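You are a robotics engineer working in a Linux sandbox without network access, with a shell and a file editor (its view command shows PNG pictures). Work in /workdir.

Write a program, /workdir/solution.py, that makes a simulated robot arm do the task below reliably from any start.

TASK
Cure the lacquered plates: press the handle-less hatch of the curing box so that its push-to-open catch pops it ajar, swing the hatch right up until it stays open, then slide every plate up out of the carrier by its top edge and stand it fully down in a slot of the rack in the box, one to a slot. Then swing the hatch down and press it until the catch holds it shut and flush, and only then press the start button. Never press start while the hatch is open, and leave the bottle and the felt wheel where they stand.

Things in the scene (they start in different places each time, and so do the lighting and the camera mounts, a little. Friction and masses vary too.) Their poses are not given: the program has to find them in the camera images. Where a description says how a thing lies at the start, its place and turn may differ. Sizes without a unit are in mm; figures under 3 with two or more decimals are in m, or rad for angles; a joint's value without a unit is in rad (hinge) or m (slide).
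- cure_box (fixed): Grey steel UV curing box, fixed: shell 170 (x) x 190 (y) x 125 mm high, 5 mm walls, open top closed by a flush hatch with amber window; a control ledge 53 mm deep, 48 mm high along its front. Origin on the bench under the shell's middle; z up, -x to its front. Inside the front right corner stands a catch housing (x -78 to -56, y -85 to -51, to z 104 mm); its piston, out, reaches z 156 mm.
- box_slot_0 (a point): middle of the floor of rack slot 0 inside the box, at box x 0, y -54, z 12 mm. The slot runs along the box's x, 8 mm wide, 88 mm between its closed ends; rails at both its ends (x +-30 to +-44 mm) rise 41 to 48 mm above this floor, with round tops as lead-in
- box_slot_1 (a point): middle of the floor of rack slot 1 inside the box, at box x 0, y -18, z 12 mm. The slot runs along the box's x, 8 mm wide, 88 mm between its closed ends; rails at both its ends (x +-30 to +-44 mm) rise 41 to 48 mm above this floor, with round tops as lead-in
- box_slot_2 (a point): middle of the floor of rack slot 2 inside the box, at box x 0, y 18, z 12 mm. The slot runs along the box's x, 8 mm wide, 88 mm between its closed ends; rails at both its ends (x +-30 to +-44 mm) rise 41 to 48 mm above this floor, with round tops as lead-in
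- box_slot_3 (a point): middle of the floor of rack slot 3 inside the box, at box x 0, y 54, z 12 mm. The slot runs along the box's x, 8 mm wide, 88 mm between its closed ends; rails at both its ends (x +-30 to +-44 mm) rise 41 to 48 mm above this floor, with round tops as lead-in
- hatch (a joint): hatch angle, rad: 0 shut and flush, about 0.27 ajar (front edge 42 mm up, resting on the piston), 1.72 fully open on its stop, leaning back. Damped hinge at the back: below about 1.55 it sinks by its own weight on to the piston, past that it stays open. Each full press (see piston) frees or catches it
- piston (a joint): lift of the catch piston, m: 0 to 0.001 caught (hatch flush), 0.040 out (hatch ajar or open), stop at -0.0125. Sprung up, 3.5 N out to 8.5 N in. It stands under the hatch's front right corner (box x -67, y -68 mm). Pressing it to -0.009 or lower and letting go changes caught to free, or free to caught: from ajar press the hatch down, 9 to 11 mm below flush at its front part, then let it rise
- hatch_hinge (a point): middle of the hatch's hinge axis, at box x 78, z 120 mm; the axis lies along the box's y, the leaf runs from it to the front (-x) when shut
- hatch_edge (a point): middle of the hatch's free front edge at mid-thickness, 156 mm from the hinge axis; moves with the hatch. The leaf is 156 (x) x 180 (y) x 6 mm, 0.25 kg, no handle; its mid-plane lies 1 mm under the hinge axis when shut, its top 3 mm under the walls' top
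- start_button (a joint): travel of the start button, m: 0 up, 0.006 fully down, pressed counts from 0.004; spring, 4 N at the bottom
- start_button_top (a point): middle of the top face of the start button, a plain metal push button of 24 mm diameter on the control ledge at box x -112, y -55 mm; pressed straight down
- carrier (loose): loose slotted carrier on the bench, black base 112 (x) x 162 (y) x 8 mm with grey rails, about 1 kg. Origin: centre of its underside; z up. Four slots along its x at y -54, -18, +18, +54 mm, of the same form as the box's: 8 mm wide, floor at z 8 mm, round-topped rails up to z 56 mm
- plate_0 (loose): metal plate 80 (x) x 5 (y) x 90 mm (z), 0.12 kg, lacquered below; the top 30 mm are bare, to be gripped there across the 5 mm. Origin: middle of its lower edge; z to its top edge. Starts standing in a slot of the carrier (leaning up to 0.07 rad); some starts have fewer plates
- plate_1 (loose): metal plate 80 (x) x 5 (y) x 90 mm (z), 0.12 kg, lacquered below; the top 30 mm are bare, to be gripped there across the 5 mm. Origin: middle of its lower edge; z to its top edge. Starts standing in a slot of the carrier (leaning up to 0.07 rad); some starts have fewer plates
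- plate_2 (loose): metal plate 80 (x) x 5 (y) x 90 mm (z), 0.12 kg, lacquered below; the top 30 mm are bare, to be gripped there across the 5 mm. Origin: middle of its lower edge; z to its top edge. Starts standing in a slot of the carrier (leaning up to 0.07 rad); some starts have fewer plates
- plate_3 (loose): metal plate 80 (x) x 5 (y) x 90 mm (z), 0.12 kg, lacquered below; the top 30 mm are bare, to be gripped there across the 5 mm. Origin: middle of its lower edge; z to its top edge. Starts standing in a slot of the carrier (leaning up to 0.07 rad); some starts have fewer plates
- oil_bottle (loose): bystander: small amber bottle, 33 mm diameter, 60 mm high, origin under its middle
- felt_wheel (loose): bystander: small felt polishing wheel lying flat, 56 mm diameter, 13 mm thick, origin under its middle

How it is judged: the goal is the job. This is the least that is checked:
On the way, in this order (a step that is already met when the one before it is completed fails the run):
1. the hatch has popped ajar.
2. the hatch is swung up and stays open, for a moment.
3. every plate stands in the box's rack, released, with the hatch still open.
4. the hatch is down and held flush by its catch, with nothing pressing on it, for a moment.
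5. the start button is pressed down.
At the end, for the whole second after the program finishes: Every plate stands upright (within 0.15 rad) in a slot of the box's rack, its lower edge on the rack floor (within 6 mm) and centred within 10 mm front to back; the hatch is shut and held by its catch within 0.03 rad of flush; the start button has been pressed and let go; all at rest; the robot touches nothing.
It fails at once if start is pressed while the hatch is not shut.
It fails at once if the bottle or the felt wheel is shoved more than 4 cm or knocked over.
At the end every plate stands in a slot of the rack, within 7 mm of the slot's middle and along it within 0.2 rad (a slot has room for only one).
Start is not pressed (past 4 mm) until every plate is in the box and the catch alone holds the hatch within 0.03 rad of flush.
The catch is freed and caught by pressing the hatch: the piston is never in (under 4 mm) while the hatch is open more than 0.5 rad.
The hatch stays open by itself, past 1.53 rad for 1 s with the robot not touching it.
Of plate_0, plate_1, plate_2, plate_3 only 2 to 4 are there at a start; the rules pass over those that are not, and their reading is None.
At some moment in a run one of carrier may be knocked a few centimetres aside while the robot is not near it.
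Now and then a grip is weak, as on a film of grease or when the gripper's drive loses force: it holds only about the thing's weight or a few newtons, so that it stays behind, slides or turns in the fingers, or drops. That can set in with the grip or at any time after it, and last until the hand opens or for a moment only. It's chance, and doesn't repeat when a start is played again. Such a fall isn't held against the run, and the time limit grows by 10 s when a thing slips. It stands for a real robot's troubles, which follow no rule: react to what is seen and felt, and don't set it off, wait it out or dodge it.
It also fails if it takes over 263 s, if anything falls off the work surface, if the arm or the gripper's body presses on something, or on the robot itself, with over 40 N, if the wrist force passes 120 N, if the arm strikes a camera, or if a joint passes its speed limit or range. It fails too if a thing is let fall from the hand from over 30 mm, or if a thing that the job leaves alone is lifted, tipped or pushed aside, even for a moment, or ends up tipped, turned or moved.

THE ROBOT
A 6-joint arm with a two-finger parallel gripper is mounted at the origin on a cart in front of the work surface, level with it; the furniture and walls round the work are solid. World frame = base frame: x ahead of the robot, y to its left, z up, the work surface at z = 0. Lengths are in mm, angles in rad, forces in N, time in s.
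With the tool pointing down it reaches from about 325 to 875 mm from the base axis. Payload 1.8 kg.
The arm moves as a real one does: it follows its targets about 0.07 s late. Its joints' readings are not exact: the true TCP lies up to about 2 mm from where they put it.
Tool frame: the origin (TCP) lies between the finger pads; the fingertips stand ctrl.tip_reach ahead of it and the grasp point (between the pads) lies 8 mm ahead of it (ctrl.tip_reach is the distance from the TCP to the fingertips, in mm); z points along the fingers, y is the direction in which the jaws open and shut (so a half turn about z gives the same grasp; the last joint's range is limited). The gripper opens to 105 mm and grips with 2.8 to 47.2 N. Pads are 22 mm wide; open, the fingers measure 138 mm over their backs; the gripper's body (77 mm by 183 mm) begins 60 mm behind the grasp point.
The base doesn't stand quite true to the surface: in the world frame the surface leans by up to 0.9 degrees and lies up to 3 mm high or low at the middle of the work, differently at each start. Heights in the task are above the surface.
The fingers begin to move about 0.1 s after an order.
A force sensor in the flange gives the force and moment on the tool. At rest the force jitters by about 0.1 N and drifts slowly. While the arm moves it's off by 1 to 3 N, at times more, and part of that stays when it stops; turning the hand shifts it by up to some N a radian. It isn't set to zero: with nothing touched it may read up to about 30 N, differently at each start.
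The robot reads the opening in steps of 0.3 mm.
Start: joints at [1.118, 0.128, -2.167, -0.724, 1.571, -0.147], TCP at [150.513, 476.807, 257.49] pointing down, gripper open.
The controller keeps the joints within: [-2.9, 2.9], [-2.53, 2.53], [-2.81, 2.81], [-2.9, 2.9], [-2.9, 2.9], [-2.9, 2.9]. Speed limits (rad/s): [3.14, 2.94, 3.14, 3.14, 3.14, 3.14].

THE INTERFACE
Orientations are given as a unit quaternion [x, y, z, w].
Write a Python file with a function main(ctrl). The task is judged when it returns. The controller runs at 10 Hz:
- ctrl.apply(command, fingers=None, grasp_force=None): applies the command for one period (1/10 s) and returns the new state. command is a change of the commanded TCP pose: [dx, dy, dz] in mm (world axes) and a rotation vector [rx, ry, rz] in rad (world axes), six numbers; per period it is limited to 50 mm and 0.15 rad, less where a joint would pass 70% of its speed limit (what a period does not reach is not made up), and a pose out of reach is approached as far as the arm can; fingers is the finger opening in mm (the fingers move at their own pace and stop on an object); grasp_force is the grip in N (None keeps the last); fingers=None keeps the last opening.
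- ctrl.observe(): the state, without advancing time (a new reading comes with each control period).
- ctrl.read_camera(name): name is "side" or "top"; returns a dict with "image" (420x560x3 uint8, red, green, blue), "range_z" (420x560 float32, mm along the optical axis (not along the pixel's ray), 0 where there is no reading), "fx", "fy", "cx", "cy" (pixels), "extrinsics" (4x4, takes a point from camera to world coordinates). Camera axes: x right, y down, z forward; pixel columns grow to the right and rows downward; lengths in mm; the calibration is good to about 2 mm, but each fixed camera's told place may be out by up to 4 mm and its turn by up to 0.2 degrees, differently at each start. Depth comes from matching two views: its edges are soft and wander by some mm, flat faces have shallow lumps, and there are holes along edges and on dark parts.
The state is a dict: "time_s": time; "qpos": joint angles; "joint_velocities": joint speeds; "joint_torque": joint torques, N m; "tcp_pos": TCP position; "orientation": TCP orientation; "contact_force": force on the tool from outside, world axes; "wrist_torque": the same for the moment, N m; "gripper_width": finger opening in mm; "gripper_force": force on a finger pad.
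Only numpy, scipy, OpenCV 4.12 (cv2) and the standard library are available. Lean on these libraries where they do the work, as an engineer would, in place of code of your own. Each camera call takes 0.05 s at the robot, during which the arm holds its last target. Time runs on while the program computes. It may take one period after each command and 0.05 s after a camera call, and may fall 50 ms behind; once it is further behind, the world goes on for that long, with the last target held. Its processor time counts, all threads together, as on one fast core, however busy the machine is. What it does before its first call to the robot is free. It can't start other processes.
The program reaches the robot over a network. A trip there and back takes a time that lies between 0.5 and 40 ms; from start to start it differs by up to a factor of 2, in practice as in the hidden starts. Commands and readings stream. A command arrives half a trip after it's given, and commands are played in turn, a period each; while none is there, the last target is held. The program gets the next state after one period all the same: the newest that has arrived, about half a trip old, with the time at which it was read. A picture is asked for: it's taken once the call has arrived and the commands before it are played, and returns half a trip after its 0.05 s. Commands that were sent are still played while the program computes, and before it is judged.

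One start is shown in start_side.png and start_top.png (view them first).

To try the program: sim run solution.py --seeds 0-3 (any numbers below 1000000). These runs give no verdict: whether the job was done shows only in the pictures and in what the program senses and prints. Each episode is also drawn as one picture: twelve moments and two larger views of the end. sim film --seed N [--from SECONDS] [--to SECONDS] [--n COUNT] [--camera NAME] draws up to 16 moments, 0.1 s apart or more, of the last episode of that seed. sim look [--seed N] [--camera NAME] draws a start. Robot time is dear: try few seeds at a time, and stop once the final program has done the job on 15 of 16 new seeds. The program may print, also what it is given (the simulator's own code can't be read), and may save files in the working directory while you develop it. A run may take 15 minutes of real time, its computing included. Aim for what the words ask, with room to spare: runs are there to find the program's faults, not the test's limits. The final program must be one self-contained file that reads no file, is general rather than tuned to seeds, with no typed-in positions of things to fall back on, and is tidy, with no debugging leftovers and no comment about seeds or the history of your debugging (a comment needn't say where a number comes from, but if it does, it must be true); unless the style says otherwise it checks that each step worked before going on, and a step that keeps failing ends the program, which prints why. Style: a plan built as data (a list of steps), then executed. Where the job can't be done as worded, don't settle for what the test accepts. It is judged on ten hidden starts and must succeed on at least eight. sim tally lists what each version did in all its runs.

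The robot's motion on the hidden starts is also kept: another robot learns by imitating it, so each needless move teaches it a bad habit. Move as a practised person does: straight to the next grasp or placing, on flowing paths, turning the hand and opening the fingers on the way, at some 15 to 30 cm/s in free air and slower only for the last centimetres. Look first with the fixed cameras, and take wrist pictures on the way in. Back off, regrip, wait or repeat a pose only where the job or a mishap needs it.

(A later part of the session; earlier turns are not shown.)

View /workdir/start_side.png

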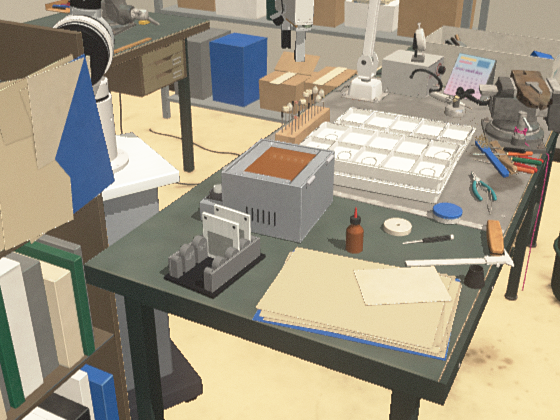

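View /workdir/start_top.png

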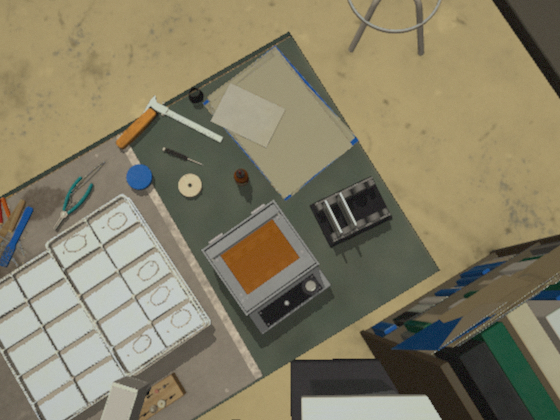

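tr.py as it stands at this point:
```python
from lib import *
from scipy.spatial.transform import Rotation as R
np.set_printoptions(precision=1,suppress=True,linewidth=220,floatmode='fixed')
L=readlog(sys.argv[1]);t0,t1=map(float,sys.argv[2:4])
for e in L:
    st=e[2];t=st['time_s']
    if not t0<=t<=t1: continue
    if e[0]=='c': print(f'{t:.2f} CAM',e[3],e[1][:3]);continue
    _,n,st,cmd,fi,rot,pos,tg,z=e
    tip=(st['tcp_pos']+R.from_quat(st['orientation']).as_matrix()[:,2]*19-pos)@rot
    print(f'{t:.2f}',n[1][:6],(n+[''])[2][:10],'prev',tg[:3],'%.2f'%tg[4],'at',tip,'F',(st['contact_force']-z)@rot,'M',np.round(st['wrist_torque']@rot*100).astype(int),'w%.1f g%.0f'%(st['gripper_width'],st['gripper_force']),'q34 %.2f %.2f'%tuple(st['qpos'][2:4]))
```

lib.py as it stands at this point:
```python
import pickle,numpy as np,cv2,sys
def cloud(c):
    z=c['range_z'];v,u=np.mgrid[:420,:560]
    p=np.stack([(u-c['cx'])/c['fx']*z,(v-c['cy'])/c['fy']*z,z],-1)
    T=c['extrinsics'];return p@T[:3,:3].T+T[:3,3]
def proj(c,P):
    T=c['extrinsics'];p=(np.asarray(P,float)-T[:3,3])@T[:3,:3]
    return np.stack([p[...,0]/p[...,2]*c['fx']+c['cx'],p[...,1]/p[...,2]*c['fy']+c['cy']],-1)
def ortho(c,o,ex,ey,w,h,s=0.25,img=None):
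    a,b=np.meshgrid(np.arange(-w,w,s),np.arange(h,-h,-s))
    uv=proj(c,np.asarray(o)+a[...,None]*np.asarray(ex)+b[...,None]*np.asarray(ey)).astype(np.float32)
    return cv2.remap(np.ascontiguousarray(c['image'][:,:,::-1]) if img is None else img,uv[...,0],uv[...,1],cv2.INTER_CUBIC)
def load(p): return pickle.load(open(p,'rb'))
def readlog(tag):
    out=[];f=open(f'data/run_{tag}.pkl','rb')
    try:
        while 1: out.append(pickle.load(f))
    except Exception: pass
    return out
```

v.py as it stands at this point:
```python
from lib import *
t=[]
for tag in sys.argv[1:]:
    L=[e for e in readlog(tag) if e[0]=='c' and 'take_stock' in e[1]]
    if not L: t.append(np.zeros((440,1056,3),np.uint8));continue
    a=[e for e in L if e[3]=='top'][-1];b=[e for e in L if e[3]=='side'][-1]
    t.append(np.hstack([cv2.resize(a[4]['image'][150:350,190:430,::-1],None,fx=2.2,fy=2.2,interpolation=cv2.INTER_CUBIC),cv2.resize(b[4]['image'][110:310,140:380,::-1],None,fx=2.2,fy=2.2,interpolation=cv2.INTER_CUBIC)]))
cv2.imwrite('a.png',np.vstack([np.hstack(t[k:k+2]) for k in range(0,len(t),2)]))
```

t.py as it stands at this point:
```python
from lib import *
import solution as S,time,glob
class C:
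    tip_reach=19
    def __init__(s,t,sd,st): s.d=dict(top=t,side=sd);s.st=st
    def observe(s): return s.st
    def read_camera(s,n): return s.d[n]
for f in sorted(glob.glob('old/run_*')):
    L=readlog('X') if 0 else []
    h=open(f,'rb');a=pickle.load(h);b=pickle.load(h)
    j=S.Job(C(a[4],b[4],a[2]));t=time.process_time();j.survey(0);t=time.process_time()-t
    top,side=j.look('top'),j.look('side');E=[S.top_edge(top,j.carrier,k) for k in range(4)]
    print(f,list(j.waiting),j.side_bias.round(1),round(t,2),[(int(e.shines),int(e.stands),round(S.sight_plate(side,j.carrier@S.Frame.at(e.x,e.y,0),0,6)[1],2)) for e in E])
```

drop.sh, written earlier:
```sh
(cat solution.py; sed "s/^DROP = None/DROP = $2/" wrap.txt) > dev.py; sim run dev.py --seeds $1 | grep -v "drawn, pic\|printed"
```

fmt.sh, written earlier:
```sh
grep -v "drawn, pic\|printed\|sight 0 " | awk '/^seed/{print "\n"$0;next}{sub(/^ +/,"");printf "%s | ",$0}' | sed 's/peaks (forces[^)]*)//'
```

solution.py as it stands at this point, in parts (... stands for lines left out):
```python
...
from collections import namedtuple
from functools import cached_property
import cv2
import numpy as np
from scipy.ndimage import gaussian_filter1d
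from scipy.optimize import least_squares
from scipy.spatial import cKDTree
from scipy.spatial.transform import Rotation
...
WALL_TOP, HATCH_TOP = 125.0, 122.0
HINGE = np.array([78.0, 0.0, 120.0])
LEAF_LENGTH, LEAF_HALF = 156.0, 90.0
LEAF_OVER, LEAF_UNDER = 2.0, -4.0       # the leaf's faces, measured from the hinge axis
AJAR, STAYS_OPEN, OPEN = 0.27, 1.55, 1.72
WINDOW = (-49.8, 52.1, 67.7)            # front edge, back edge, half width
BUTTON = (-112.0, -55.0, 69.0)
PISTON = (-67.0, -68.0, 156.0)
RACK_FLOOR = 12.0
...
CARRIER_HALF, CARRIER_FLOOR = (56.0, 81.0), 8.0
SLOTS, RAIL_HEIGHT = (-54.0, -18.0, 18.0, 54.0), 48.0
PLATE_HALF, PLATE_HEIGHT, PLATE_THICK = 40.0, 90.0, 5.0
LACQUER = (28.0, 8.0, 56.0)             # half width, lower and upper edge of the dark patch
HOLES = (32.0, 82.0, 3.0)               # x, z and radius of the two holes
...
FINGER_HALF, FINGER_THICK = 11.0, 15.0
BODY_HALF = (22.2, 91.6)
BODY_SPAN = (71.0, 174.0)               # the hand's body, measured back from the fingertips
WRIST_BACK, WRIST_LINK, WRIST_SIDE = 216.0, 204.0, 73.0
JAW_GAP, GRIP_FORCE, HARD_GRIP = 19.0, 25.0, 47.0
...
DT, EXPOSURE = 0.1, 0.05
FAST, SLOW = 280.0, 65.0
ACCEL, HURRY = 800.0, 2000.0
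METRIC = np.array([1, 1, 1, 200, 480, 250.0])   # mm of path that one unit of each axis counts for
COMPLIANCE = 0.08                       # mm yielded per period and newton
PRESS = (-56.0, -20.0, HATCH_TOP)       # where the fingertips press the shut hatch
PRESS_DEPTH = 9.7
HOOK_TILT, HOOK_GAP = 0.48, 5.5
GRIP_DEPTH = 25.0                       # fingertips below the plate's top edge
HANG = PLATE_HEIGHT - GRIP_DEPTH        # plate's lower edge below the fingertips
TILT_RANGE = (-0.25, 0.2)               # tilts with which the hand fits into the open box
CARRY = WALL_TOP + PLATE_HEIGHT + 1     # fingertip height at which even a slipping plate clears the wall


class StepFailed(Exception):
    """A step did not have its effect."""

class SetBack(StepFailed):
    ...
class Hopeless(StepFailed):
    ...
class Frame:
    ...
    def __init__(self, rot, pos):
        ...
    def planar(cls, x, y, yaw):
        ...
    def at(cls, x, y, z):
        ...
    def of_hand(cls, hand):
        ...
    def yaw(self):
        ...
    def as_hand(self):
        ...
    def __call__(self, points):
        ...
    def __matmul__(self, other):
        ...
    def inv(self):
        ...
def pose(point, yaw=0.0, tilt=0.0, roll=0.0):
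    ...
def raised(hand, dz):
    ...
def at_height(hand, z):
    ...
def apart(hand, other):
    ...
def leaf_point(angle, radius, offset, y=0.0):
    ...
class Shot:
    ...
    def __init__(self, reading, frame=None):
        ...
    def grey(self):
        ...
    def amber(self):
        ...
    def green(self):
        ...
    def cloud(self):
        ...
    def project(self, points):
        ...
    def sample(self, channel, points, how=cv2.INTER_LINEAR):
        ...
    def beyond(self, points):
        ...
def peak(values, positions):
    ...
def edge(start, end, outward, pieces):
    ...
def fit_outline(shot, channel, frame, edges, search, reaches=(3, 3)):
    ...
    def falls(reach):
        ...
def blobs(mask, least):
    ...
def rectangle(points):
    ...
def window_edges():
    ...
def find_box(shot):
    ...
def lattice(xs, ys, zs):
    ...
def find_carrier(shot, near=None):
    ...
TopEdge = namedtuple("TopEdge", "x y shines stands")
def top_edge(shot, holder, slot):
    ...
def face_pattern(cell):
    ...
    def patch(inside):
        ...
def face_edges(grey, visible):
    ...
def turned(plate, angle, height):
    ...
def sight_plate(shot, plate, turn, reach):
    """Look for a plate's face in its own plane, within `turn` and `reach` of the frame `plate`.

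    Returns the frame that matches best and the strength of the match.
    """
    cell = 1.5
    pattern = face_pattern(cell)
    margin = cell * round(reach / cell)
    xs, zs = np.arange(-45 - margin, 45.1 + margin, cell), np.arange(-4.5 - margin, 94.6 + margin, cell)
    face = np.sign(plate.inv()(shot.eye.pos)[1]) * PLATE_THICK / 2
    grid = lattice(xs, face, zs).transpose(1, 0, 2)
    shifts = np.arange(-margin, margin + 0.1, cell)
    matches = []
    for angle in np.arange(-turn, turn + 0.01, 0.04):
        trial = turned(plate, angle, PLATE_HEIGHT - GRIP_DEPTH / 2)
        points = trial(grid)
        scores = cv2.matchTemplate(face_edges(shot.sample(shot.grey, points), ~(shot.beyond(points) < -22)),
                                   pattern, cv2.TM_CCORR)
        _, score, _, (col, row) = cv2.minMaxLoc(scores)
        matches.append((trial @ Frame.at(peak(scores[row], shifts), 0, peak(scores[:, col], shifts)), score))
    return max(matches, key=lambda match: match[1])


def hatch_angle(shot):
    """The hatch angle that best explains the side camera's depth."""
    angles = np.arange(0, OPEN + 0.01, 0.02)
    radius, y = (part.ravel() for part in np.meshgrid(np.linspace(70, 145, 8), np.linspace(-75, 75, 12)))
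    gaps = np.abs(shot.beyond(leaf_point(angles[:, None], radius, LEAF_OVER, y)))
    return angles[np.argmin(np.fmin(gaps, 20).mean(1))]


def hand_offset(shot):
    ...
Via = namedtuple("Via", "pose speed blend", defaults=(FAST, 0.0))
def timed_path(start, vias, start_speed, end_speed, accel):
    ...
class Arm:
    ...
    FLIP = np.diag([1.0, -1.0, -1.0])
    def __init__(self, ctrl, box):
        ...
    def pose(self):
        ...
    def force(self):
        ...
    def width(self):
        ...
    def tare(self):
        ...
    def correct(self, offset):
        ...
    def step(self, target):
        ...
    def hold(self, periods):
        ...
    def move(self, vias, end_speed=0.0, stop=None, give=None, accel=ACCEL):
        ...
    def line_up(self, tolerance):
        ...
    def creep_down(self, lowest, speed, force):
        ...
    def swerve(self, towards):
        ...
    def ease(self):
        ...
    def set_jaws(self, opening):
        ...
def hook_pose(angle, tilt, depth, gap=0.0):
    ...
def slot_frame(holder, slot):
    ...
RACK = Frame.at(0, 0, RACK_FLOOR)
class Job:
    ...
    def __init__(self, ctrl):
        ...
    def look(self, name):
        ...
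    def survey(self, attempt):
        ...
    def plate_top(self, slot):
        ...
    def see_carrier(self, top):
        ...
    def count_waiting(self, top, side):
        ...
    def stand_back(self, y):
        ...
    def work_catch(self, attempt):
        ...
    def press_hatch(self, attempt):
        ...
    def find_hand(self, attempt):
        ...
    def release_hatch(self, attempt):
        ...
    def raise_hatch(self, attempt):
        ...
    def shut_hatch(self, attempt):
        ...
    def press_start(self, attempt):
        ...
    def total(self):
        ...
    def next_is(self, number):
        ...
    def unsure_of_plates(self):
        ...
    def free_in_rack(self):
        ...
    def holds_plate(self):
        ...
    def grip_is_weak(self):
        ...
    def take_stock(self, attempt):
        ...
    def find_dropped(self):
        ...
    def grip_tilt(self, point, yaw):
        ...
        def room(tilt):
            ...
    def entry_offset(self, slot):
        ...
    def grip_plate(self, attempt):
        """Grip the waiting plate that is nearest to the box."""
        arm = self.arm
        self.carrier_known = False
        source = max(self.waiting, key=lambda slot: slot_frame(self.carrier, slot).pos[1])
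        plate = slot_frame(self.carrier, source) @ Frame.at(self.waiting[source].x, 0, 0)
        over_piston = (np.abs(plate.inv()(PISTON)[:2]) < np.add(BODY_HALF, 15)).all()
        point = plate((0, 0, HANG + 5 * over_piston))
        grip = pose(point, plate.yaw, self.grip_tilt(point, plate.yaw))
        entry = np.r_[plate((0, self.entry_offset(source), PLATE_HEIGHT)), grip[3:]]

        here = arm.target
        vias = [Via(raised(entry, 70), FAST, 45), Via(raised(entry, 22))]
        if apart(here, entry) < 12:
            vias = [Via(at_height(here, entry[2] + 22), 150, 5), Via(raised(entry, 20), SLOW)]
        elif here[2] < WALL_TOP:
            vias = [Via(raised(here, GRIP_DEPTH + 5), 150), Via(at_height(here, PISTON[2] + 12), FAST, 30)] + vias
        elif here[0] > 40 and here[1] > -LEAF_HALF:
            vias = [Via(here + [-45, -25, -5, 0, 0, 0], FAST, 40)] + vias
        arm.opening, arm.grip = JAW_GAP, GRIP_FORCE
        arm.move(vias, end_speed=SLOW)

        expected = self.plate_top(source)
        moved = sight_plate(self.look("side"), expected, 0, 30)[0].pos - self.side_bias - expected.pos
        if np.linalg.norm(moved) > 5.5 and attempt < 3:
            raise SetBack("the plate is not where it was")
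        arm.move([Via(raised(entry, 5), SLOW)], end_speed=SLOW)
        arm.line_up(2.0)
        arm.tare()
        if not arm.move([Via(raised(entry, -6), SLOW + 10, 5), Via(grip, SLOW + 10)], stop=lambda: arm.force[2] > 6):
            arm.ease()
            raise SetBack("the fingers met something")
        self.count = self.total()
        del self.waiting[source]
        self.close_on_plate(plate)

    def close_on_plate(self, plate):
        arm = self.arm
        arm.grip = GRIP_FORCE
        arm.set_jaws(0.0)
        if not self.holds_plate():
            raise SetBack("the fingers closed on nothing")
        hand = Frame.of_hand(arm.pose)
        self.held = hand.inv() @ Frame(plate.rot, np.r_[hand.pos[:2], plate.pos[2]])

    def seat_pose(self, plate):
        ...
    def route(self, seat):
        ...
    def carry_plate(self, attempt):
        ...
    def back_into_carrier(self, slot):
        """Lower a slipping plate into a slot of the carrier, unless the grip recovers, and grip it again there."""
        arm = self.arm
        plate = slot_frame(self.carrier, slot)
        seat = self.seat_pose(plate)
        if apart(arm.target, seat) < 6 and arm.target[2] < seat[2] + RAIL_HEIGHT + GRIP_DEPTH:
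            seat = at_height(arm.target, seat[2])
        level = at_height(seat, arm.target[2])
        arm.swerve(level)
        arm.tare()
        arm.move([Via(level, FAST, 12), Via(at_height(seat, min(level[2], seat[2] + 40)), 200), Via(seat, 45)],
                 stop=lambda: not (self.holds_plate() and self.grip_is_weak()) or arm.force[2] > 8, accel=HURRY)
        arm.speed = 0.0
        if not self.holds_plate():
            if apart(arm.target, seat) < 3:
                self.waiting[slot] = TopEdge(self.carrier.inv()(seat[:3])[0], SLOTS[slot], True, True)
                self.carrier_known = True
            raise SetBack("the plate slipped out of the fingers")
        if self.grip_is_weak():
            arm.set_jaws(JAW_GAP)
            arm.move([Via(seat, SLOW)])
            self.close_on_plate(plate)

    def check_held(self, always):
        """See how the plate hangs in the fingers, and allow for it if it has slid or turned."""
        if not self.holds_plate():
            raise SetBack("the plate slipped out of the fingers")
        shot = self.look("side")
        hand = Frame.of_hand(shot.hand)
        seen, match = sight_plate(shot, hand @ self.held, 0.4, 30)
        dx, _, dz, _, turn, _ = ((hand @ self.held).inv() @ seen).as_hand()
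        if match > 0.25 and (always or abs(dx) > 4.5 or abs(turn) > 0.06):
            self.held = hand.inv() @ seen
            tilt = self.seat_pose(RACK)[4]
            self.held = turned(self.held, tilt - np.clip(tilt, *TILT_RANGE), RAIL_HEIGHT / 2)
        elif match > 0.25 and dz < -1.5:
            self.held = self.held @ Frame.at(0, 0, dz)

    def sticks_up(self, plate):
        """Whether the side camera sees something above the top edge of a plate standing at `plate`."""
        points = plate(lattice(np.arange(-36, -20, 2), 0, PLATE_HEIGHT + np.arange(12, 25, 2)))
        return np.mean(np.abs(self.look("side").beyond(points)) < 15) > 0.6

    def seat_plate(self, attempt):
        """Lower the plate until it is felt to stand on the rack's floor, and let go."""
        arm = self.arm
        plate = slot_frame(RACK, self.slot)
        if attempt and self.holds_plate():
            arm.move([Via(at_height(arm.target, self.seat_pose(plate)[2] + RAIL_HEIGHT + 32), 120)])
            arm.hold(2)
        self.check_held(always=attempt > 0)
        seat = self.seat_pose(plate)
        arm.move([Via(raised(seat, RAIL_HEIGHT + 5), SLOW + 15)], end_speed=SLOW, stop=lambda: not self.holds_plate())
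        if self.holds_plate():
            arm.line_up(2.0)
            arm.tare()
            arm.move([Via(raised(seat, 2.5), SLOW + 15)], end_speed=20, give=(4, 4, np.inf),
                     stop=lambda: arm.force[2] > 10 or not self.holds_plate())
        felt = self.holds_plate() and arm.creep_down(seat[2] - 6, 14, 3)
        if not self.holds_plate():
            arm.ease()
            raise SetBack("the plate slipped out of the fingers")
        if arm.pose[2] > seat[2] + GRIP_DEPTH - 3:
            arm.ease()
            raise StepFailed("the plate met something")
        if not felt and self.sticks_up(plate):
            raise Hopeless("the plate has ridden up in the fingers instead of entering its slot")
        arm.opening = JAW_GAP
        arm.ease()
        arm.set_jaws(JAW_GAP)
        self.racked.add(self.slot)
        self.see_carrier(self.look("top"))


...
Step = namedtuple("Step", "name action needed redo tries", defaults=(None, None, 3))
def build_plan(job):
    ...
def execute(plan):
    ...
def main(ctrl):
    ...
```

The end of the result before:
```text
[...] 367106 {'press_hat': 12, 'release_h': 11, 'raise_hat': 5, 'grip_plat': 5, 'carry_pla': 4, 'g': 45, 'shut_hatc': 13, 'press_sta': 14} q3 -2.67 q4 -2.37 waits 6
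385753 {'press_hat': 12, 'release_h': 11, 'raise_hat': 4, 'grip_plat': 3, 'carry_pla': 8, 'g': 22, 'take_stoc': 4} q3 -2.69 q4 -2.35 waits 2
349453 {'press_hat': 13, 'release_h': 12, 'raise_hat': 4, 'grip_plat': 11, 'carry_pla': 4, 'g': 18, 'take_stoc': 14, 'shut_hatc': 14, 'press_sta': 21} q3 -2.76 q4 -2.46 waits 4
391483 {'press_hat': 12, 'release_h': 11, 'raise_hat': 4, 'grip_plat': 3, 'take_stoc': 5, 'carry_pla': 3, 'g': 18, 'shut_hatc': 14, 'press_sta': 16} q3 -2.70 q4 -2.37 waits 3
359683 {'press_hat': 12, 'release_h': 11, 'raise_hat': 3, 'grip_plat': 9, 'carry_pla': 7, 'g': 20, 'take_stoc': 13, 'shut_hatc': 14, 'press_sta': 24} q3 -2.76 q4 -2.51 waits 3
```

```bash
cd /workdir; python3 tr.py 367106 10 19 | cut -c1-128; cat > v.py <<'E'
from lib import *
t=[]
for tag in sys.argv[1:]:
    L=[e for e in readlog(tag) if e[0]=='c' and 'find_dropped' in e[1]]
    a=L[0];b=[e for e in readlog(tag) if e[0]=='c' and 'take_stock' in e[1] and e[3]=='side'][-1]
    t.append(np.hstack([cv2.resize(a[4]['image'][150:350,190:430,::-1],None,fx=2.2,fy=2.2,interpolation=cv2.INTER_CUBIC),cv2.resize(b[4]['image'][110:310,140:380,::-1],None,fx=2.2,fy=2.2,interpolation=cv2.INTER_CUBIC)]))
cv2.imwrite('a.png',np.vstack(t))
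E
python3 v.py 385753 349453 359683
```

View /workdir/a.png

```text
10.05 move grip_plate prev [ -34.1 -186.0   89.7] -0.10 at [ -33.3 -185.8   90.2] F [0.6 0.2 0.3] M [ -4 -13  18] w19.0 g0 q34 -
10.15 move grip_plate prev [ -34.1 -186.0   82.9] -0.10 at [ -33.8 -185.7   82.2] F [-0.5  0.6 -0.2] M [ -5 -13  19] w19.0 g0 q3
10.25 move grip_plate prev [ -34.1 -186.1   76.3] -0.10 at [ -34.1 -185.6   75.5] F [-0.2 -0.1 -0.0] M [ -4 -14  18] w19.0 g0 q3
10.35 hold set_jaws prev [ -34.1 -186.1   73.0] -0.10 at [ -34.3 -185.5   72.1] F [-0.3 -0.2  0.2] M [ -4 -15  18] w19.0 g0 q34 
10.45 hold set_jaws prev [ -34.1 -186.1   73.0] -0.10 at [ -34.2 -185.6   72.1] F [-0.2  0.1  0.5] M [ -4 -14  18] w11.2 g0 q34 
10.55 hold set_jaws prev [ -34.1 -186.1   73.0] -0.10 at [ -34.2 -185.6   72.1] F [-0.1 -0.1 -0.0] M [ -6 -16  18] w5.0 g25 q34 
10.65 move carry_plat prev [ -34.1 -186.1   73.0] -0.10 at [ -34.2 -185.6   72.1] F [-0.2  0.1 -1.4] M [ -4 -15  17] w5.0 g25 q3
10.75 move carry_plat prev [ -34.1 -186.1   76.8] -0.10 at [ -34.1 -185.7   75.2] F [-0.1 -0.2 -1.6] M [ -3 -17  19] w5.0 g16 q3
10.85 move carry_plat prev [ -34.1 -186.1   83.3] -0.10 at [ -35.3 -185.2   82.1] F [-0.3  0.7 -1.9] M [ -2 -18  18] w5.0 g16 q3
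10.95 move carry_plat prev [ -34.1 -186.1   91.9] -0.10 at [ -37.0 -184.6   91.8] F [-0.2 -0.2 -2.6] M [ -1 -17  18] w5.0 g16 q3
11.05 move carry_plat prev [ -34.1 -186.1  106.5] -0.10 at [ -37.5 -184.5  105.9] F [ 0.0 -0.2 -2.7] M [-11 -19  20] w5.0 g16 q3
11.15 move carry_plat prev [ -34.1 -186.1  121.7] -0.10 at [ -37.4 -184.8  122.5] F [ 0.2  0.3 -2.1] M [ -3 -17  19] w5.0 g16 q3
11.25 move carry_plat prev [ -34.1 -186.1  142.5] -0.10 at [ -37.9 -184.9  142.7] F [-0.3  1.0 -1.4] M [ -2 -17  18] w5.0 g16 q3
11.35 move carry_plat prev [ -34.1 -186.1  169.9] -0.10 at [ -37.5 -185.5  169.8] F [-0.2  0.5 -1.0] M [ -3 -16  19] w5.0 g16 q3
11.45 move carry_plat prev [ -33.1 -183.6  194.7] -0.10 at [ -35.9 -185.6  196.6] F [ 0.1 -2.2 -0.7] M [-11 -12  19] w5.0 g16 q3
11.55 move carry_plat prev [ -29.2 -173.7  209.6] -0.10 at [ -31.8 -177.5  212.8] F [-1.0 -3.4 -0.0] M [-15 -10  19] w5.0 g16 q3
11.65 move carry_plat prev [ -22.0 -155.6  215.9] -0.10 at [ -24.6 -159.1  217.9] F [ 0.3 -1.4 -0.9] M [-12 -16  19] w5.0 g5 q34
11.75 move carry_plat prev [ -12.5 -131.7  216.0] -0.10 at [ -15.7 -135.3  220.4] F [ 1.1 -0.8 -0.4] M [ -9 -22  21] w5.0 g5 q34
11.85 move carry_plat prev [  -8.3 -105.7  216.0] -0.10 at [ -10.7 -109.1  220.0] F [ 1.7 -0.2 -1.6] M [ -7 -18  22] w5.0 g16 q3
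11.95 move carry_plat prev [ -4.1 -79.7 216.0] -0.10 at [ -6.7 -83.5 219.8] F [ 0.5  0.3 -0.4] M [ -2 -17  21] w5.0 g5 q34 -1.93
12.05 move carry_plat prev [ -0.6 -57.9 213.8] -0.10 at [ -3.2 -63.9 216.8] F [-0.6  0.9 -0.8] M [16 -6 20] w5.0 g5 q34 -1.93 -0
12.15 move carry_plat prev [ -0.0 -54.0 194.1] -0.10 at [  2.4 -60.1 203.2] F [ 1.8 -0.8  0.3] M [ -3 -18  22] w5.0 g5 q34 -1.95
12.25 move carry_plat prev [ -0.0 -54.0 167.5] -0.10 at [  0.9 -59.4 175.2] F [ 1.3 -1.0 -1.3] M [ -6 -15  22] w5.0 g5 q34 -1.98
12.32 CAM side ['look', 'check_held', 'seat_plate']
12.50 move seat_plate prev [ -0.0 -54.0 152.1] -0.10 at [  0.7 -58.5 154.8] F [ 0.2 -1.6 -1.2] M [ -9 -17  21] w5.0 g5 q34 -2.00
12.60 move seat_plate prev [ -0.0 -54.0 145.7] -0.10 at [  2.4 -57.5 152.3] F [ 0.5 -1.0 -0.0] M [ -8 -16  22] w5.0 g5 q34 -2.00
12.70 move seat_plate prev [ -0.0 -54.0 139.0] -0.10 at [  1.3 -55.7 142.6] F [ 0.8 -1.6 -1.7] M [ -7 -15  21] w5.0 g5 q34 -2.01
12.80 hold line_up prev [ -0.0 -54.0 132.5] -0.10 at [ -0.0 -54.5 133.4] F [ 0.7 -1.3 -1.9] M [ -8 -17  22] w5.0 g5 q34 -2.01 -0
12.90 move seat_plate prev [ -0.0 -54.0 132.5] -0.10 at [  0.2 -54.0 131.2] F [-0.5 -0.0  1.4] M [ -6 -15  22] w5.0 g5 q34 -2.02
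13.00 move seat_plate prev [ -0.0 -54.0 125.2] -0.10 at [  1.6 -54.1 127.4] F [0.1 0.4 2.0] M [ -7 -16  21] w5.0 g5 q34 -2.02 -0
13.10 move seat_plate prev [ -0.0 -54.0 117.6] -0.10 at [  0.8 -53.8 118.2] F [-0.2  1.0  1.6] M [ -7 -17  22] w5.0 g5 q34 -2.03
13.20 move seat_plate prev [ -0.0 -54.0 110.0] -0.10 at [  3.9 -54.4 113.0] F [-14.0   1.4  42.3] M [ 19 208  22] w5.0 g5 q34 -2
13.30 ease seat_plate prev [ -0.0 -54.0 102.5] -0.10 at [  6.4 -54.9 110.9] F [-3.7  0.8 26.1] M [ 4  9 14] w5.0 g5 q34 -2.03 -0
13.40 move seat_plate prev [ -0.0 -54.0 113.0] -0.10 at [  2.3 -54.0 110.9] F [0.1 0.1 5.2] M [ -7 -32  23] w5.0 g5 q34 -2.03 -0
13.50 move seat_plate prev [ -0.0 -54.0 116.3] -0.10 at [ -1.3 -53.2 112.4] F [ 0.5 -0.2  0.2] M [ -6 -19  23] w5.0 g5 q34 -2.03
13.60 move seat_plate prev [ -0.0 -54.0 125.5] -0.10 at [ -4.8 -52.6 119.0] F [-0.5  0.3 -0.5] M [ -5 -14  22] w5.0 g5 q34 -2.03
13.70 move seat_plate prev [ -0.0 -54.0 136.3] -0.10 at [ -3.5 -53.1 132.6] F [ 0.5 -0.1  0.3] M [ -6 -20  23] w5.0 g5 q34 -2.02
13.80 move seat_plate prev [ -0.0 -54.0 147.0] -0.10 at [ -2.8 -53.4 144.6] F [ 0.2 -0.4  0.3] M [ -5 -18  22] w5.0 g5 q34 -2.01
13.90 move seat_plate prev [ -0.0 -54.0 156.2] -0.10 at [ -1.9 -53.7 154.3] F [-0.5 -0.2  0.2] M [ -6 -15  22] w5.0 g5 q34 -2.00
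14.00 hold seat_plate prev [ -0.0 -54.0 159.5] -0.10 at [ -0.5 -53.9 159.6] F [0.2 0.0 0.6] M [ -5 -18  22] w5.0 g5 q34 -1.99 -0
14.10 hold seat_plate prev [ -0.0 -54.0 159.5] -0.10 at [ -0.3 -53.3 159.9] F [-0.0  0.2 -0.2] M [ -4 -17  21] w5.0 g5 q34 -1.99
14.18 CAM side ['look', 'check_held', 'seat_plate']
14.36 move seat_plate prev [ -0.0 -54.0 159.5] -0.10 at [  0.3 -53.2 160.4] F [0.2 0.4 0.2] M [ -5 -15  22] w5.0 g5 q34 -1.99 -0
14.46 move seat_plate prev [ -0.0 -54.0 157.9] -0.11 at [  0.9 -53.3 160.9] F [0.1 0.1 1.2] M [ -5 -16  22] w5.0 g5 q34 -1.98 -0
14.56 move seat_plate prev [ -0.1 -54.0 154.5] -0.12 at [  1.3 -53.7 158.7] F [-0.2 -0.0  1.0] M [ -8 -18  22] w5.0 g5 q34 -1.97
14.66 move seat_plate prev [ -0.2 -54.0 151.1] -0.14 at [  0.8 -53.4 153.4] F [0.3 0.1 1.2] M [ -7 -19  23] w5.0 g5 q34 -1.96 -0
14.76 move seat_plate prev [ -0.3 -54.0 147.7] -0.15 at [  0.3 -53.4 148.4] F [ 0.3 -0.5  0.9] M [ -8 -21  24] w5.0 g5 q34 -1.95
14.86 move seat_plate prev [ -0.3 -54.0 144.3] -0.16 at [  0.1 -53.4 144.6] F [-0.2  0.5  1.0] M [ -5 -22  22] w5.0 g5 q34 -1.94
14.96 move seat_plate prev [ -0.4 -54.0 140.8] -0.18 at [  0.1 -53.5 141.2] F [0.3 0.1 1.0] M [ -6 -23  23] w5.0 g5 q34 -1.93 -0
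15.06 move seat_plate prev [ -0.5 -54.0 137.4] -0.19 at [  0.0 -53.6 137.8] F [ 0.7 -0.2  0.9] M [ -6 -25  23] w5.0 g5 q34 -1.92
15.16 move seat_plate prev [ -0.6 -54.0 134.0] -0.21 at [ -0.1 -53.7 134.4] F [-0.2 -0.1  0.7] M [ -5 -27  24] w5.0 g5 q34 -1.91
15.26 move seat_plate prev [ -0.7 -54.0 130.7] -0.22 at [  0.1 -53.7 130.7] F [ 1.7 -0.4  0.3] M [ -8 -33  24] w5.0 g5 q34 -1.90
15.36 move seat_plate prev [ -0.7 -54.0 123.3] -0.22 at [  0.7 -53.8 124.4] F [0.2 0.6 0.2] M [ -4 -25  23] w5.0 g5 q34 -1.90 -0
15.46 move seat_plate prev [ -0.7 -54.0 115.7] -0.22 at [  3.1 -54.2 117.8] F [0.8 0.4 0.6] M [ -6 -29  23] w5.0 g5 q34 -1.91 -0
15.56 move seat_plate prev [ -0.7 -54.0 108.2] -0.22 at [  6.9 -55.2 113.9] F [-10.0   2.5  41.7] M [ 13 251  15] w5.0 g5 q34 -1
15.66 ease seat_plate prev [ -0.7 -54.0 100.6] -0.22 at [  8.8 -55.3 111.6] F [-3.5  3.5 25.7] M [80 68 19] w5.0 g5 q34 -1.91 -0
15.76 move seat_plate prev [ -0.7 -54.0 113.9] -0.22 at [  3.0 -54.3 112.0] F [-0.1  0.3 -0.8] M [ -2 -23  24] w5.0 g5 q34 -1.91
15.86 move seat_plate prev [ -0.7 -54.0 118.1] -0.22 at [ -0.9 -53.5 115.3] F [ 1.5  0.7 -1.6] M [ -3 -33  23] w5.0 g5 q34 -1.91
15.96 move seat_plate prev [ -0.7 -54.0 129.6] -0.22 at [ -4.6 -52.9 123.8] F [ 0.8  0.4 -2.1] M [ -3 -26  23] w5.0 g5 q34 -1.91
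16.06 move seat_plate prev [ -0.7 -54.0 142.0] -0.22 at [ -3.4 -53.3 138.1] F [-0.4  1.7 -1.5] M [ -3 -29  24] w5.0 g5 q34 -1.90
16.16 move seat_plate prev [ -0.7 -54.0 153.4] -0.22 at [ -2.5 -53.7 150.2] F [ 0.9  0.6 -1.8] M [ -3 -27  24] w5.0 g5 q34 -1.89
16.26 hold seat_plate prev [ -0.7 -54.0 157.7] -0.22 at [ -1.3 -54.1 156.5] F [ 0.8  0.2 -0.5] M [ -3 -27  24] w5.0 g5 q34 -1.88
16.36 hold seat_plate prev [ -0.7 -54.0 157.7] -0.22 at [ -1.2 -54.1 157.1] F [ 0.3  0.3 -1.2] M [ -2 -28  22] w5.0 g5 q34 -1.88
16.43 CAM side ['look', 'check_held', 'seat_plate']
16.60 move seat_plate prev [ -0.7 -54.0 157.7] -0.22 at [ -0.7 -54.2 157.5] F [ 0.3  0.1 -1.0] M [ -4 -28  23] w5.0 g5 q34 -1.88
16.70 move seat_plate prev [ -0.9 -54.0 154.9] -0.22 at [ -0.7 -53.9 157.3] F [ 0.6  0.3 -0.5] M [ -3 -28  23] w5.0 g5 q34 -1.88
16.80 move seat_plate prev [ -1.5 -54.0 148.8] -0.23 at [ -1.1 -53.1 152.8] F [0.5 0.5 0.2] M [ -4 -26  23] w5.0 g5 q34 -1.88 -0
16.90 move seat_plate prev [ -2.1 -54.0 142.6] -0.24 at [ -0.6 -53.0 145.4] F [ 0.6  0.1 -0.5] M [ -4 -28  22] w5.0 g5 q34 -1.88
17.00 move seat_plate prev [ -2.7 -54.0 136.4] -0.24 at [ -0.7 -53.4 138.0] F [ 1.1 -0.1 -0.4] M [ -4 -30  24] w5.0 g5 q34 -1.88
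17.10 hold line_up prev [ -3.3 -54.0 130.4] -0.25 at [ -0.9 -53.5 132.3] F [ 1.2  0.4 -1.3] M [ -4 -32  24] w5.0 g5 q34 -1.88 -0
17.20 hold line_up prev [ -3.3 -54.0 130.4] -0.25 at [ -1.0 -53.6 131.3] F [ 0.9  0.3 -0.1] M [ -5 -32  23] w5.0 g5 q34 -1.88 -0
17.30 hold line_up prev [ -3.3 -54.0 130.4] -0.25 at [ -2.0 -53.4 130.6] F [ 0.6  0.2 -0.4] M [ -5 -29  24] w5.0 g5 q34 -1.88 -0
17.40 move seat_plate prev [ -3.3 -54.0 130.4] -0.25 at [ -2.0 -53.4 130.3] F [-0.2 -0.1 -0.2] M [ -4 -26  23] w5.0 g5 q34 -1.88
17.50 move seat_plate prev [ -3.3 -54.0 123.0] -0.25 at [ -1.0 -53.6 126.4] F [-0.3 -0.4  0.5] M [ -4 -30  23] w5.0 g5 q34 -1.89
17.60 move seat_plate prev [ -3.3 -54.0 115.4] -0.25 at [ -2.1 -53.3 116.9] F [ 0.4 -0.7  0.2] M [ -4 -30  24] w5.0 g5 q34 -1.90
17.70 move seat_plate prev [ -3.3 -54.0 107.9] -0.25 at [ -2.8 -53.0 107.4] F [ 0.4 -0.1 -0.4] M [ -4 -29  24] w5.0 g5 q34 -1.90
17.80 move seat_plate prev [ -3.3 -54.0 100.3] -0.25 at [ -2.9 -52.9  99.4] F [0.0 0.6 0.0] M [ -3 -30  24] w5.0 g5 q34 -1.91 -0
17.90 move seat_plate prev [ -3.3 -54.0  92.7] -0.25 at [ -2.7 -52.8  92.1] F [ 0.2  0.1 -0.6] M [ -5 -30  23] w5.0 g5 q34 -1.91
18.00 move seat_plate prev [ -3.3 -54.0  85.1] -0.25 at [ -2.8 -52.7  84.9] F [ 0.4  0.2 -0.2] M [ -5 -30  24] w5.0 g5 q34 -1.92
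18.10 creep_ seat_plate prev [ -3.3 -54.0  79.9] -0.25 at [ -2.7 -52.7  79.9] F [-1.9  0.7 13.3] M [ 15 125  18] w5.0 g5 q34 -1.
18.20 ease seat_plate prev [ -3.3 -54.0  78.5] -0.25 at [ -2.0 -52.9  79.6] F [-2.3  1.2 15.0] M [ 18 154  16] w4.7 g47 q34 -1.9
18.30 hold set_jaws prev [ -3.3 -54.0  79.9] -0.25 at [ -2.2 -52.8  79.4] F [ 0.5 -0.4  1.9] M [ -6 -27  25] w12.6 g0 q34 -1.92 
18.40 hold set_jaws prev [ -3.3 -54.0  79.9] -0.25 at [ -2.3 -52.8  79.2] F [-0.4  0.2  0.2] M [ -4 -22  23] w18.1 g0 q34 -1.92 
18.48 CAM top ['look', 'seat_plate', 'g']
18.57 move grip_plate prev [ -3.3 -54.0  79.9] -0.25 at [ -2.6 -52.7  79.2] F [0.3 0.5 0.9] M [ -5 -27  23] w19.0 g0 q34 -1.92 -
18.68 move grip_plate prev [ -3.3 -54.0  84.0] -0.25 at [ -5.5 -52.1  81.5] F [ 0.2 -0.1 -0.9] M [ -3 -29  23] w19.0 g0 q34 -1.9
18.77 move grip_plate prev [ -3.3 -54.0  96.2] -0.25 at [ -8.5 -51.7  92.3] F [-0.6  0.1 -1.2] M [ -2 -24  24] w19.0 g0 q34 -1.9
18.88 move grip_plate prev [ -3.3 -54.0 111.4] -0.25 at [ -7.8 -52.1 109.7] F [-0.4 -0.2 -0.4] M [ -1 -28  23] w19.0 g0 q34 -1.9
18.98 move grip_plate prev [ -3.3 -54.0 131.3] -0.25 at [ -7.4 -52.5 130.0] F [ 0.5  0.5 -0.6] M [ -2 -27  23] w19.0 g0 q34 -1.8
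```

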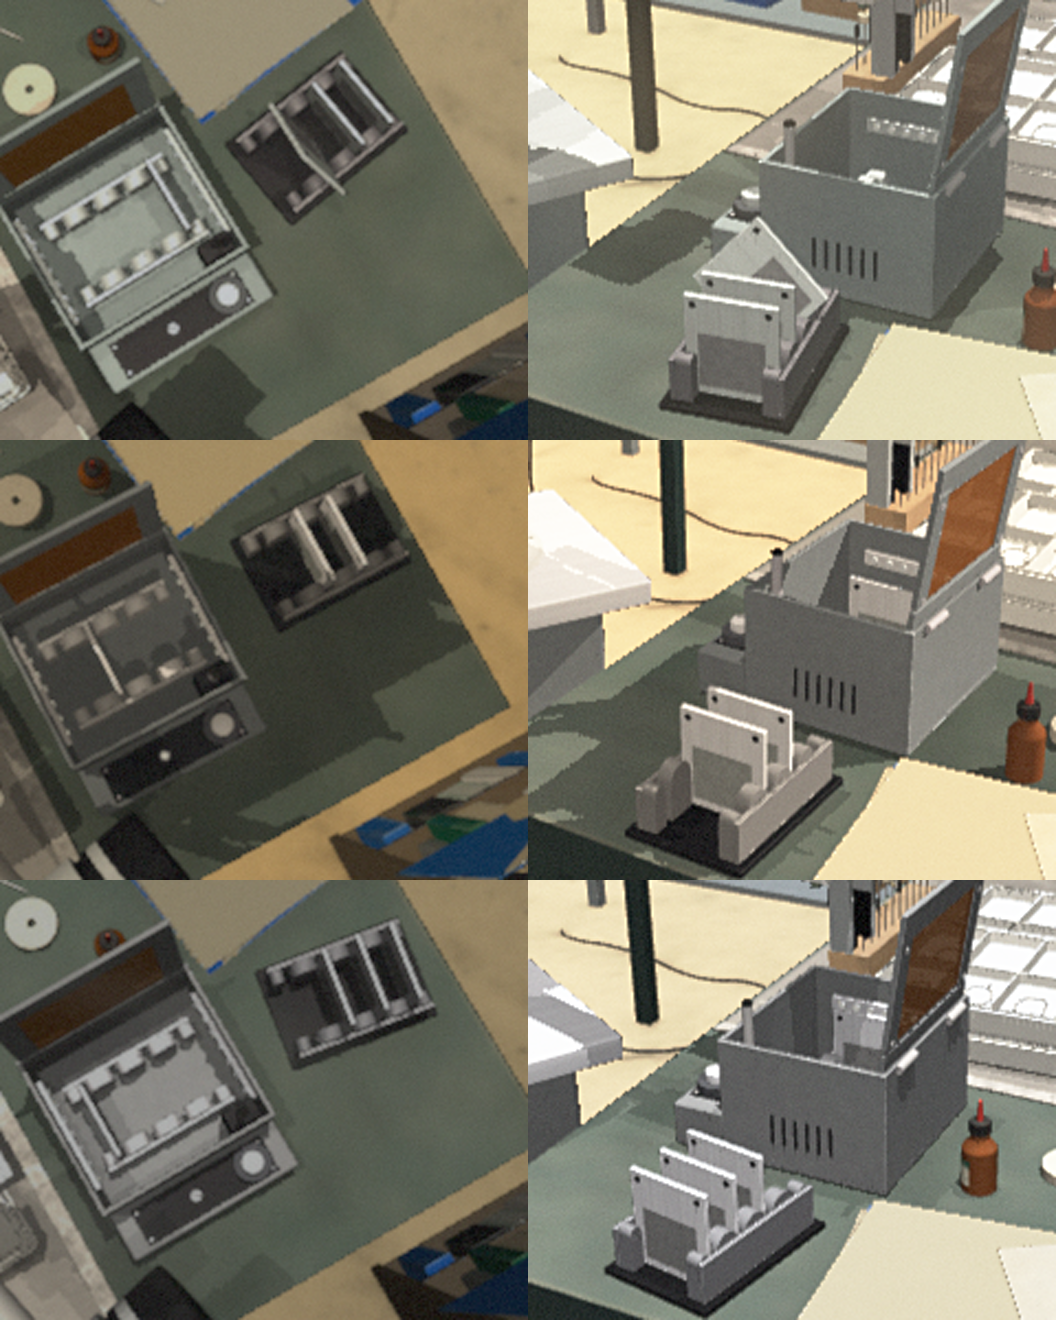

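```bash
cd /workdir; python3 - <<'E'
s=open('solution.py').read()
def rep(a,b,new):
    global s
    i=s.index(a);j=s.index(b,i) if b else len(s);s=s[:i]+new+s[j:]
def sub(a,b):
    global s
    assert a in s,a
    s=s.replace(a,b)
sub('''        point = plate((0, 0, HANG + 5 * over_piston))
        grip = pose(point, plate.yaw, self.grip_tilt(point, plate.yaw))
        entry = np.r_[plate((0, self.entry_offset(source), PLATE_HEIGHT)), grip[3:]]
''','''        depth = GRIP_DEPTH - 5 * over_piston
        tilt = self.grip_tilt(plate((0, 0, PLATE_HEIGHT - depth)), plate.yaw)
        x = depth / 2 * np.tan(tilt)        # puts the middle of the pads' hold straight above the plate's weight
        grip = pose(plate((x, 0, PLATE_HEIGHT - depth)), plate.yaw, tilt)
        entry = pose(plate((x, self.entry_offset(source), PLATE_HEIGHT)), plate.yaw, tilt)
''')
sub("        self.held = hand.inv() @ Frame(plate.rot, np.r_[hand.pos[:2], plate.pos[2]])","        self.held = hand.inv() @ plate @ Frame.at(0, plate.inv()(hand.pos)[1], 0)")
sub('''        plate = slot_frame(self.carrier, slot)
        seat = self.seat_pose(plate)
        if apart(arm.target, seat) < 6 and arm.target[2] < seat[2] + RAIL_HEIGHT + GRIP_DEPTH:
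            seat = at_height(arm.target, seat[2])
''','''        seat = self.seat_pose(slot_frame(self.carrier, slot))
        if apart(arm.target, seat) < 6 and arm.target[2] < seat[2] + RAIL_HEIGHT + GRIP_DEPTH:
            seat = at_height(arm.target, seat[2])
        plate = Frame.of_hand(seat) @ self.held
''')
sub("self.carrier.inv()(seat[:3])[0]","self.carrier.inv()(plate.pos)[0]")
rep("    def check_held","    def sticks_up",'''    def check_held(self, always):
        """See how the plate hangs in the fingers and allow for it if it has slid or turned (True).

        A slight turn is only made up for by a shift: the slot has room for it, and a
        loosely held plate would swing back if the hand turned.
        """
        if not self.holds_plate():
            raise SetBack("the plate slipped out of the fingers")
        shot = self.look("side")
        seen, match = sight_plate(shot, Frame.of_hand(shot.hand) @ self.held, 0.4, 30)
        dx, _, dz, _, turn, _ = ((Frame.of_hand(shot.hand) @ self.held).inv() @ seen).as_hand()
        if match < 0.25:
            return False
        if not (always or abs(dx) > 4.5 or abs(turn) > 0.02):
            self.held = self.held @ Frame.at(0, 0, dz if dz < -1.5 else 0)
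            return False
        self.held = self.held @ Frame.at(dx, 0, dz - PLATE_HALF * abs(turn))
        if abs(turn) > 0.1:
            tilt = self.seat_pose(RACK)[4]
            made_up = tilt - np.clip(tilt - turn, *TILT_RANGE)
            self.held = turned(self.held @ Frame.at(0, 0, PLATE_HALF * abs(made_up)), made_up, 0)
        return True

''')
sub('''        self.check_held(always=attempt > 0)
''','''        speed = 40 if self.check_held(always=attempt > 0) else SLOW + 15
''')
sub("Via(raised(seat, 2.5), SLOW + 15)]","Via(raised(seat, 2.5), speed)]")
sub("RAIL_HEIGHT + 5), SLOW + 15)], end_speed=SLOW, stop","RAIL_HEIGHT + 5), SLOW + 15)], min(speed, SLOW), stop")
open('solution.py','w').write(s)
w=open('wrap.txt').read()
w=w.replace("_sp=sight_plate",'''def _rack(j,p):
    if not (DROP and DROP.get('rack')): return
    t=j.look('top');return 'rack '+str({k:(round(float(e.x),1),round(float(e.y-SLOTS[k]),1)) for k in j.racked for e in [top_edge(t,RACK,k)]})
_spy(Job,'close_on_plate',_rack)
_sp=sight_plate''')
open('wrap.txt','w').write(w)
E
mv data/run_* old/; sh drop.sh 27-29 "{'rack':1}" | sh fmt.sh
```

```text

seed 27: ran (44.62 s, 0.38 s of it while the program computed)
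: {'wrist_N': 14.98, 'joint_speed': 0.55} | LOG 347224 | box [480. 278.   9.] plates [0, 1, 2, 3] bias [-0.6 -0.   2. ] | catch 112.4 10N | rack {} | sight 0.4 [-3.02 -1.03 -0.  ] 0.82 | seat 3 [ 1.1  0.2 -0.8] tilt -0.10 z 75 | rack {3: (0.4, -1.3)} | sight 0.4 [-2.25 -0.9  -0.  ] 0.79 | seat 2 [ 1.2  0.1 -0.8] tilt -0.10 z 75 | rack {2: (1.2, -1.4), 3: (0.3, -1.3)} | sight 0.4 [-2.56 -0.83 -0.  ] 0.78 | seat 1 [ 1.1  0.1 -0.8] tilt -0.10 z 75 | rack {1: (1.1, -1.6), 2: (1.1, -1.3), 3: (0.4, -1.3)} | sight 0.4 [-2.81 -0.   -0.  ] 0.63 | seat 0 [ 1.1  0.  -0.8] tilt -0.10 z 75 | catch 112.8 9N | The plates are in the box, the hatch is shut and start has been pressed. | 
seed 28: ran (44.13 s, 0.4 s of it while the program computed)
: {'wrist_N': 17.67, 'joint_speed': 0.55} | LOG 334358 | box [488. 267.  -1.] plates [0, 1, 2, 3] bias [-0.3 -0.   1.5] | catch 112.4 10N | rack {} | sight 0.4 [-2.81  0.63 -0.  ] 0.76 | seat 3 [ 0.8  0.3 -2.2] tilt -0.10 z 78 | rack {3: (1.1, -0.2)} | sight 0.4 [-2.25  0.55 -0.  ] 0.83 | seat 2 [ 0.8  0.2 -2.2] tilt -0.10 z 74 | rack {2: (1.6, -0.5), 3: (1.3, -0.2)} | sight 0.4 [-1.34  0.3  -0.  ] 0.84 | seat 1 [ 0.9  0.2 -2.2] tilt -0.10 z 74 | rack {1: (2.9, -1.1), 2: (1.5, -0.5), 3: (1.2, -0.2)} | sight 0.4 [-3.03  0.8  -0.  ] 0.72 | seat 0 [ 0.9  0.2 -2.1] tilt -0.10 z 74 | catch 112.5 9N | The plates are in the box, the hatch is shut and start has been pressed. | 
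seed 29: ran (44.22 s, 0.41 s of it while the program computed)
: {'wrist_N': 22.31, 'joint_speed': 0.58} | LOG 371257 | box [465. 287.  -3.] plates [0, 1, 2, 3] bias [-1.2  0.1 -1.6] | catch 112.4 9N | rack {} | sight 0.4 [-2.64  1.57 -0.  ] 0.45 | seat 3 [ 1.   0.8 -0.7] tilt -0.10 z 75 | rack {3: (1.6, 0.4)} | sight 0.4 [-2.38  1.71 -0.  ] 0.59 | seat 2 [ 1.   0.8 -0.7] tilt -0.15 z 76 | rack {2: (1.6, 1.0), 3: (1.5, 1.1)} | sight 0.4 [-1.52  1.12 -0.  ] 0.76 | seat 1 [ 1.1  0.8 -0.7] tilt -0.15 z 76 | rack {1: (2.1, 0.8), 2: (1.6, 1.1), 3: (1.6, 1.1)} | sight 0.4 [-0.95  1.29 -0.  ] 0.58 | seat 0 [ 1.2  0.8 -0.7] tilt -0.15 z 76 | catch 112.8 9N | The plates are in the box, the hatch is shut and start has been pressed. | 3 run |
```

```bash
cd /workdir; python3 - <<'E'
s=open('solution.py').read()
def rep(a,b,new):
    global s
    i=s.index(a);j=s.index(b,i) if b else len(s);s=s[:i]+new+s[j:]
def sub(a,b):
    global s
    assert a in s,a
    s=s.replace(a,b)
rep("    matches = []\n","def hatch_angle",'''
    def match(angle):
        trial = turned(plate, angle, PAD_HEIGHT)
        points = trial(grid)
        edges = face_edges(shot.sample(shot.grey, points), ~(shot.beyond(points) < -22))
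        scores = cv2.matchTemplate(edges, pattern, cv2.TM_CCORR)
        _, score, _, (col, row) = cv2.minMaxLoc(scores)
        return trial @ Frame.at(peak(scores[row], shifts), 0, peak(scores[:, col], shifts)), score

    if not turn:
        return match(0.0)
    angles = np.arange(-turn, turn + 0.01, 0.04)
    return match(peak(np.array([match(angle)[1] for angle in angles]), angles))


''')
sub("TILT_RANGE = (","PAD_HEIGHT = HANG + GRIP_DEPTH / 2      # middle of the pads' hold above the plate's lower edge\nDESCENT_DRIFT = 1.0                     # a slowly descending hand runs this far ahead in x\nTILT_RANGE = (")
sub('''        if not (always or abs(dx) > 4.5 or abs(turn) > 0.02):
''','''        swung = turn * (PAD_HEIGHT - dz)
        if not always and abs(dx - swung) < 5:
            dx = swung      # the plate has only turned about the pads, and the turn is seen better than the shift
        if not always and abs(dx) < 2:
''')
sub('''        seat = self.seat_pose(plate)
        arm.move([Via(raised(seat, RAIL_HEIGHT + 5)''','''        seat = self.seat_pose(plate @ Frame.at(-DESCENT_DRIFT, 0, 0))
        arm.move([Via(raised(seat, RAIL_HEIGHT + 5)''')
open('solution.py','w').write(s)
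E
cat > t.py <<'E'
from lib import *
import solution as S,time,glob
for f in sorted(glob.glob('old/run_*')):
    h=open(f,'rb');L=[]
    try:
        while 1:L.append(pickle.load(h))
    except Exception: pass
    box=S.find_box(S.Shot(L[0][4]));side=S.Shot(L[1][4]);sb,_=S.fit_outline(side,side.amber,box,S.window_edges(),28,(6,4));o=[]
    for e in L:
        if e[0]=='c' and 'check_held' in e[1]:
            h=e[5][2];p=S.Frame.of_hand(np.r_[h[:2],h[2]-60,h[3],0,0]);q,sc=S.sight_plate(S.Shot(e[4],sb),p,.4,30);o.append('%.3f/%.2f'%((p.inv()@q).as_hand()[4],sc))
    print(f,*o)
E
OMP_NUM_THREADS=1 python3 t.py
```

```text
old/run_322309.pkl -0.000/0.74 0.004/0.82 0.007/0.66
old/run_325711.pkl -0.017/0.49 0.004/0.75 0.024/0.81 0.044/0.64
old/run_334358.pkl -0.002/0.77 0.002/0.84 0.002/0.84 0.011/0.70
old/run_347224.pkl 0.006/0.84 0.008/0.81 0.009/0.79 0.005/0.63
old/run_349453.pkl 0.008/0.80 0.004/0.76 0.009/0.61
old/run_357586.pkl 0.026/0.54 0.005/0.71 0.007/0.80 0.010/0.68
old/run_359683.pkl 0.004/0.53 -0.002/0.75 0.004/0.83 0.010/0.73
old/run_367106.pkl 0.045/0.74 0.137/0.67 0.093/0.61 0.007/0.85 0.004/0.85
old/run_371257.pkl -0.005/0.42 0.011/0.57 0.006/0.76 0.004/0.60
old/run_372014.pkl 0.005/0.67 0.005/0.56
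old/run_385753.pkl 0.007/0.68
old/run_391483.pkl -0.012/0.37 0.010/0.52 -0.007/0.73 -0.002/0.66
```

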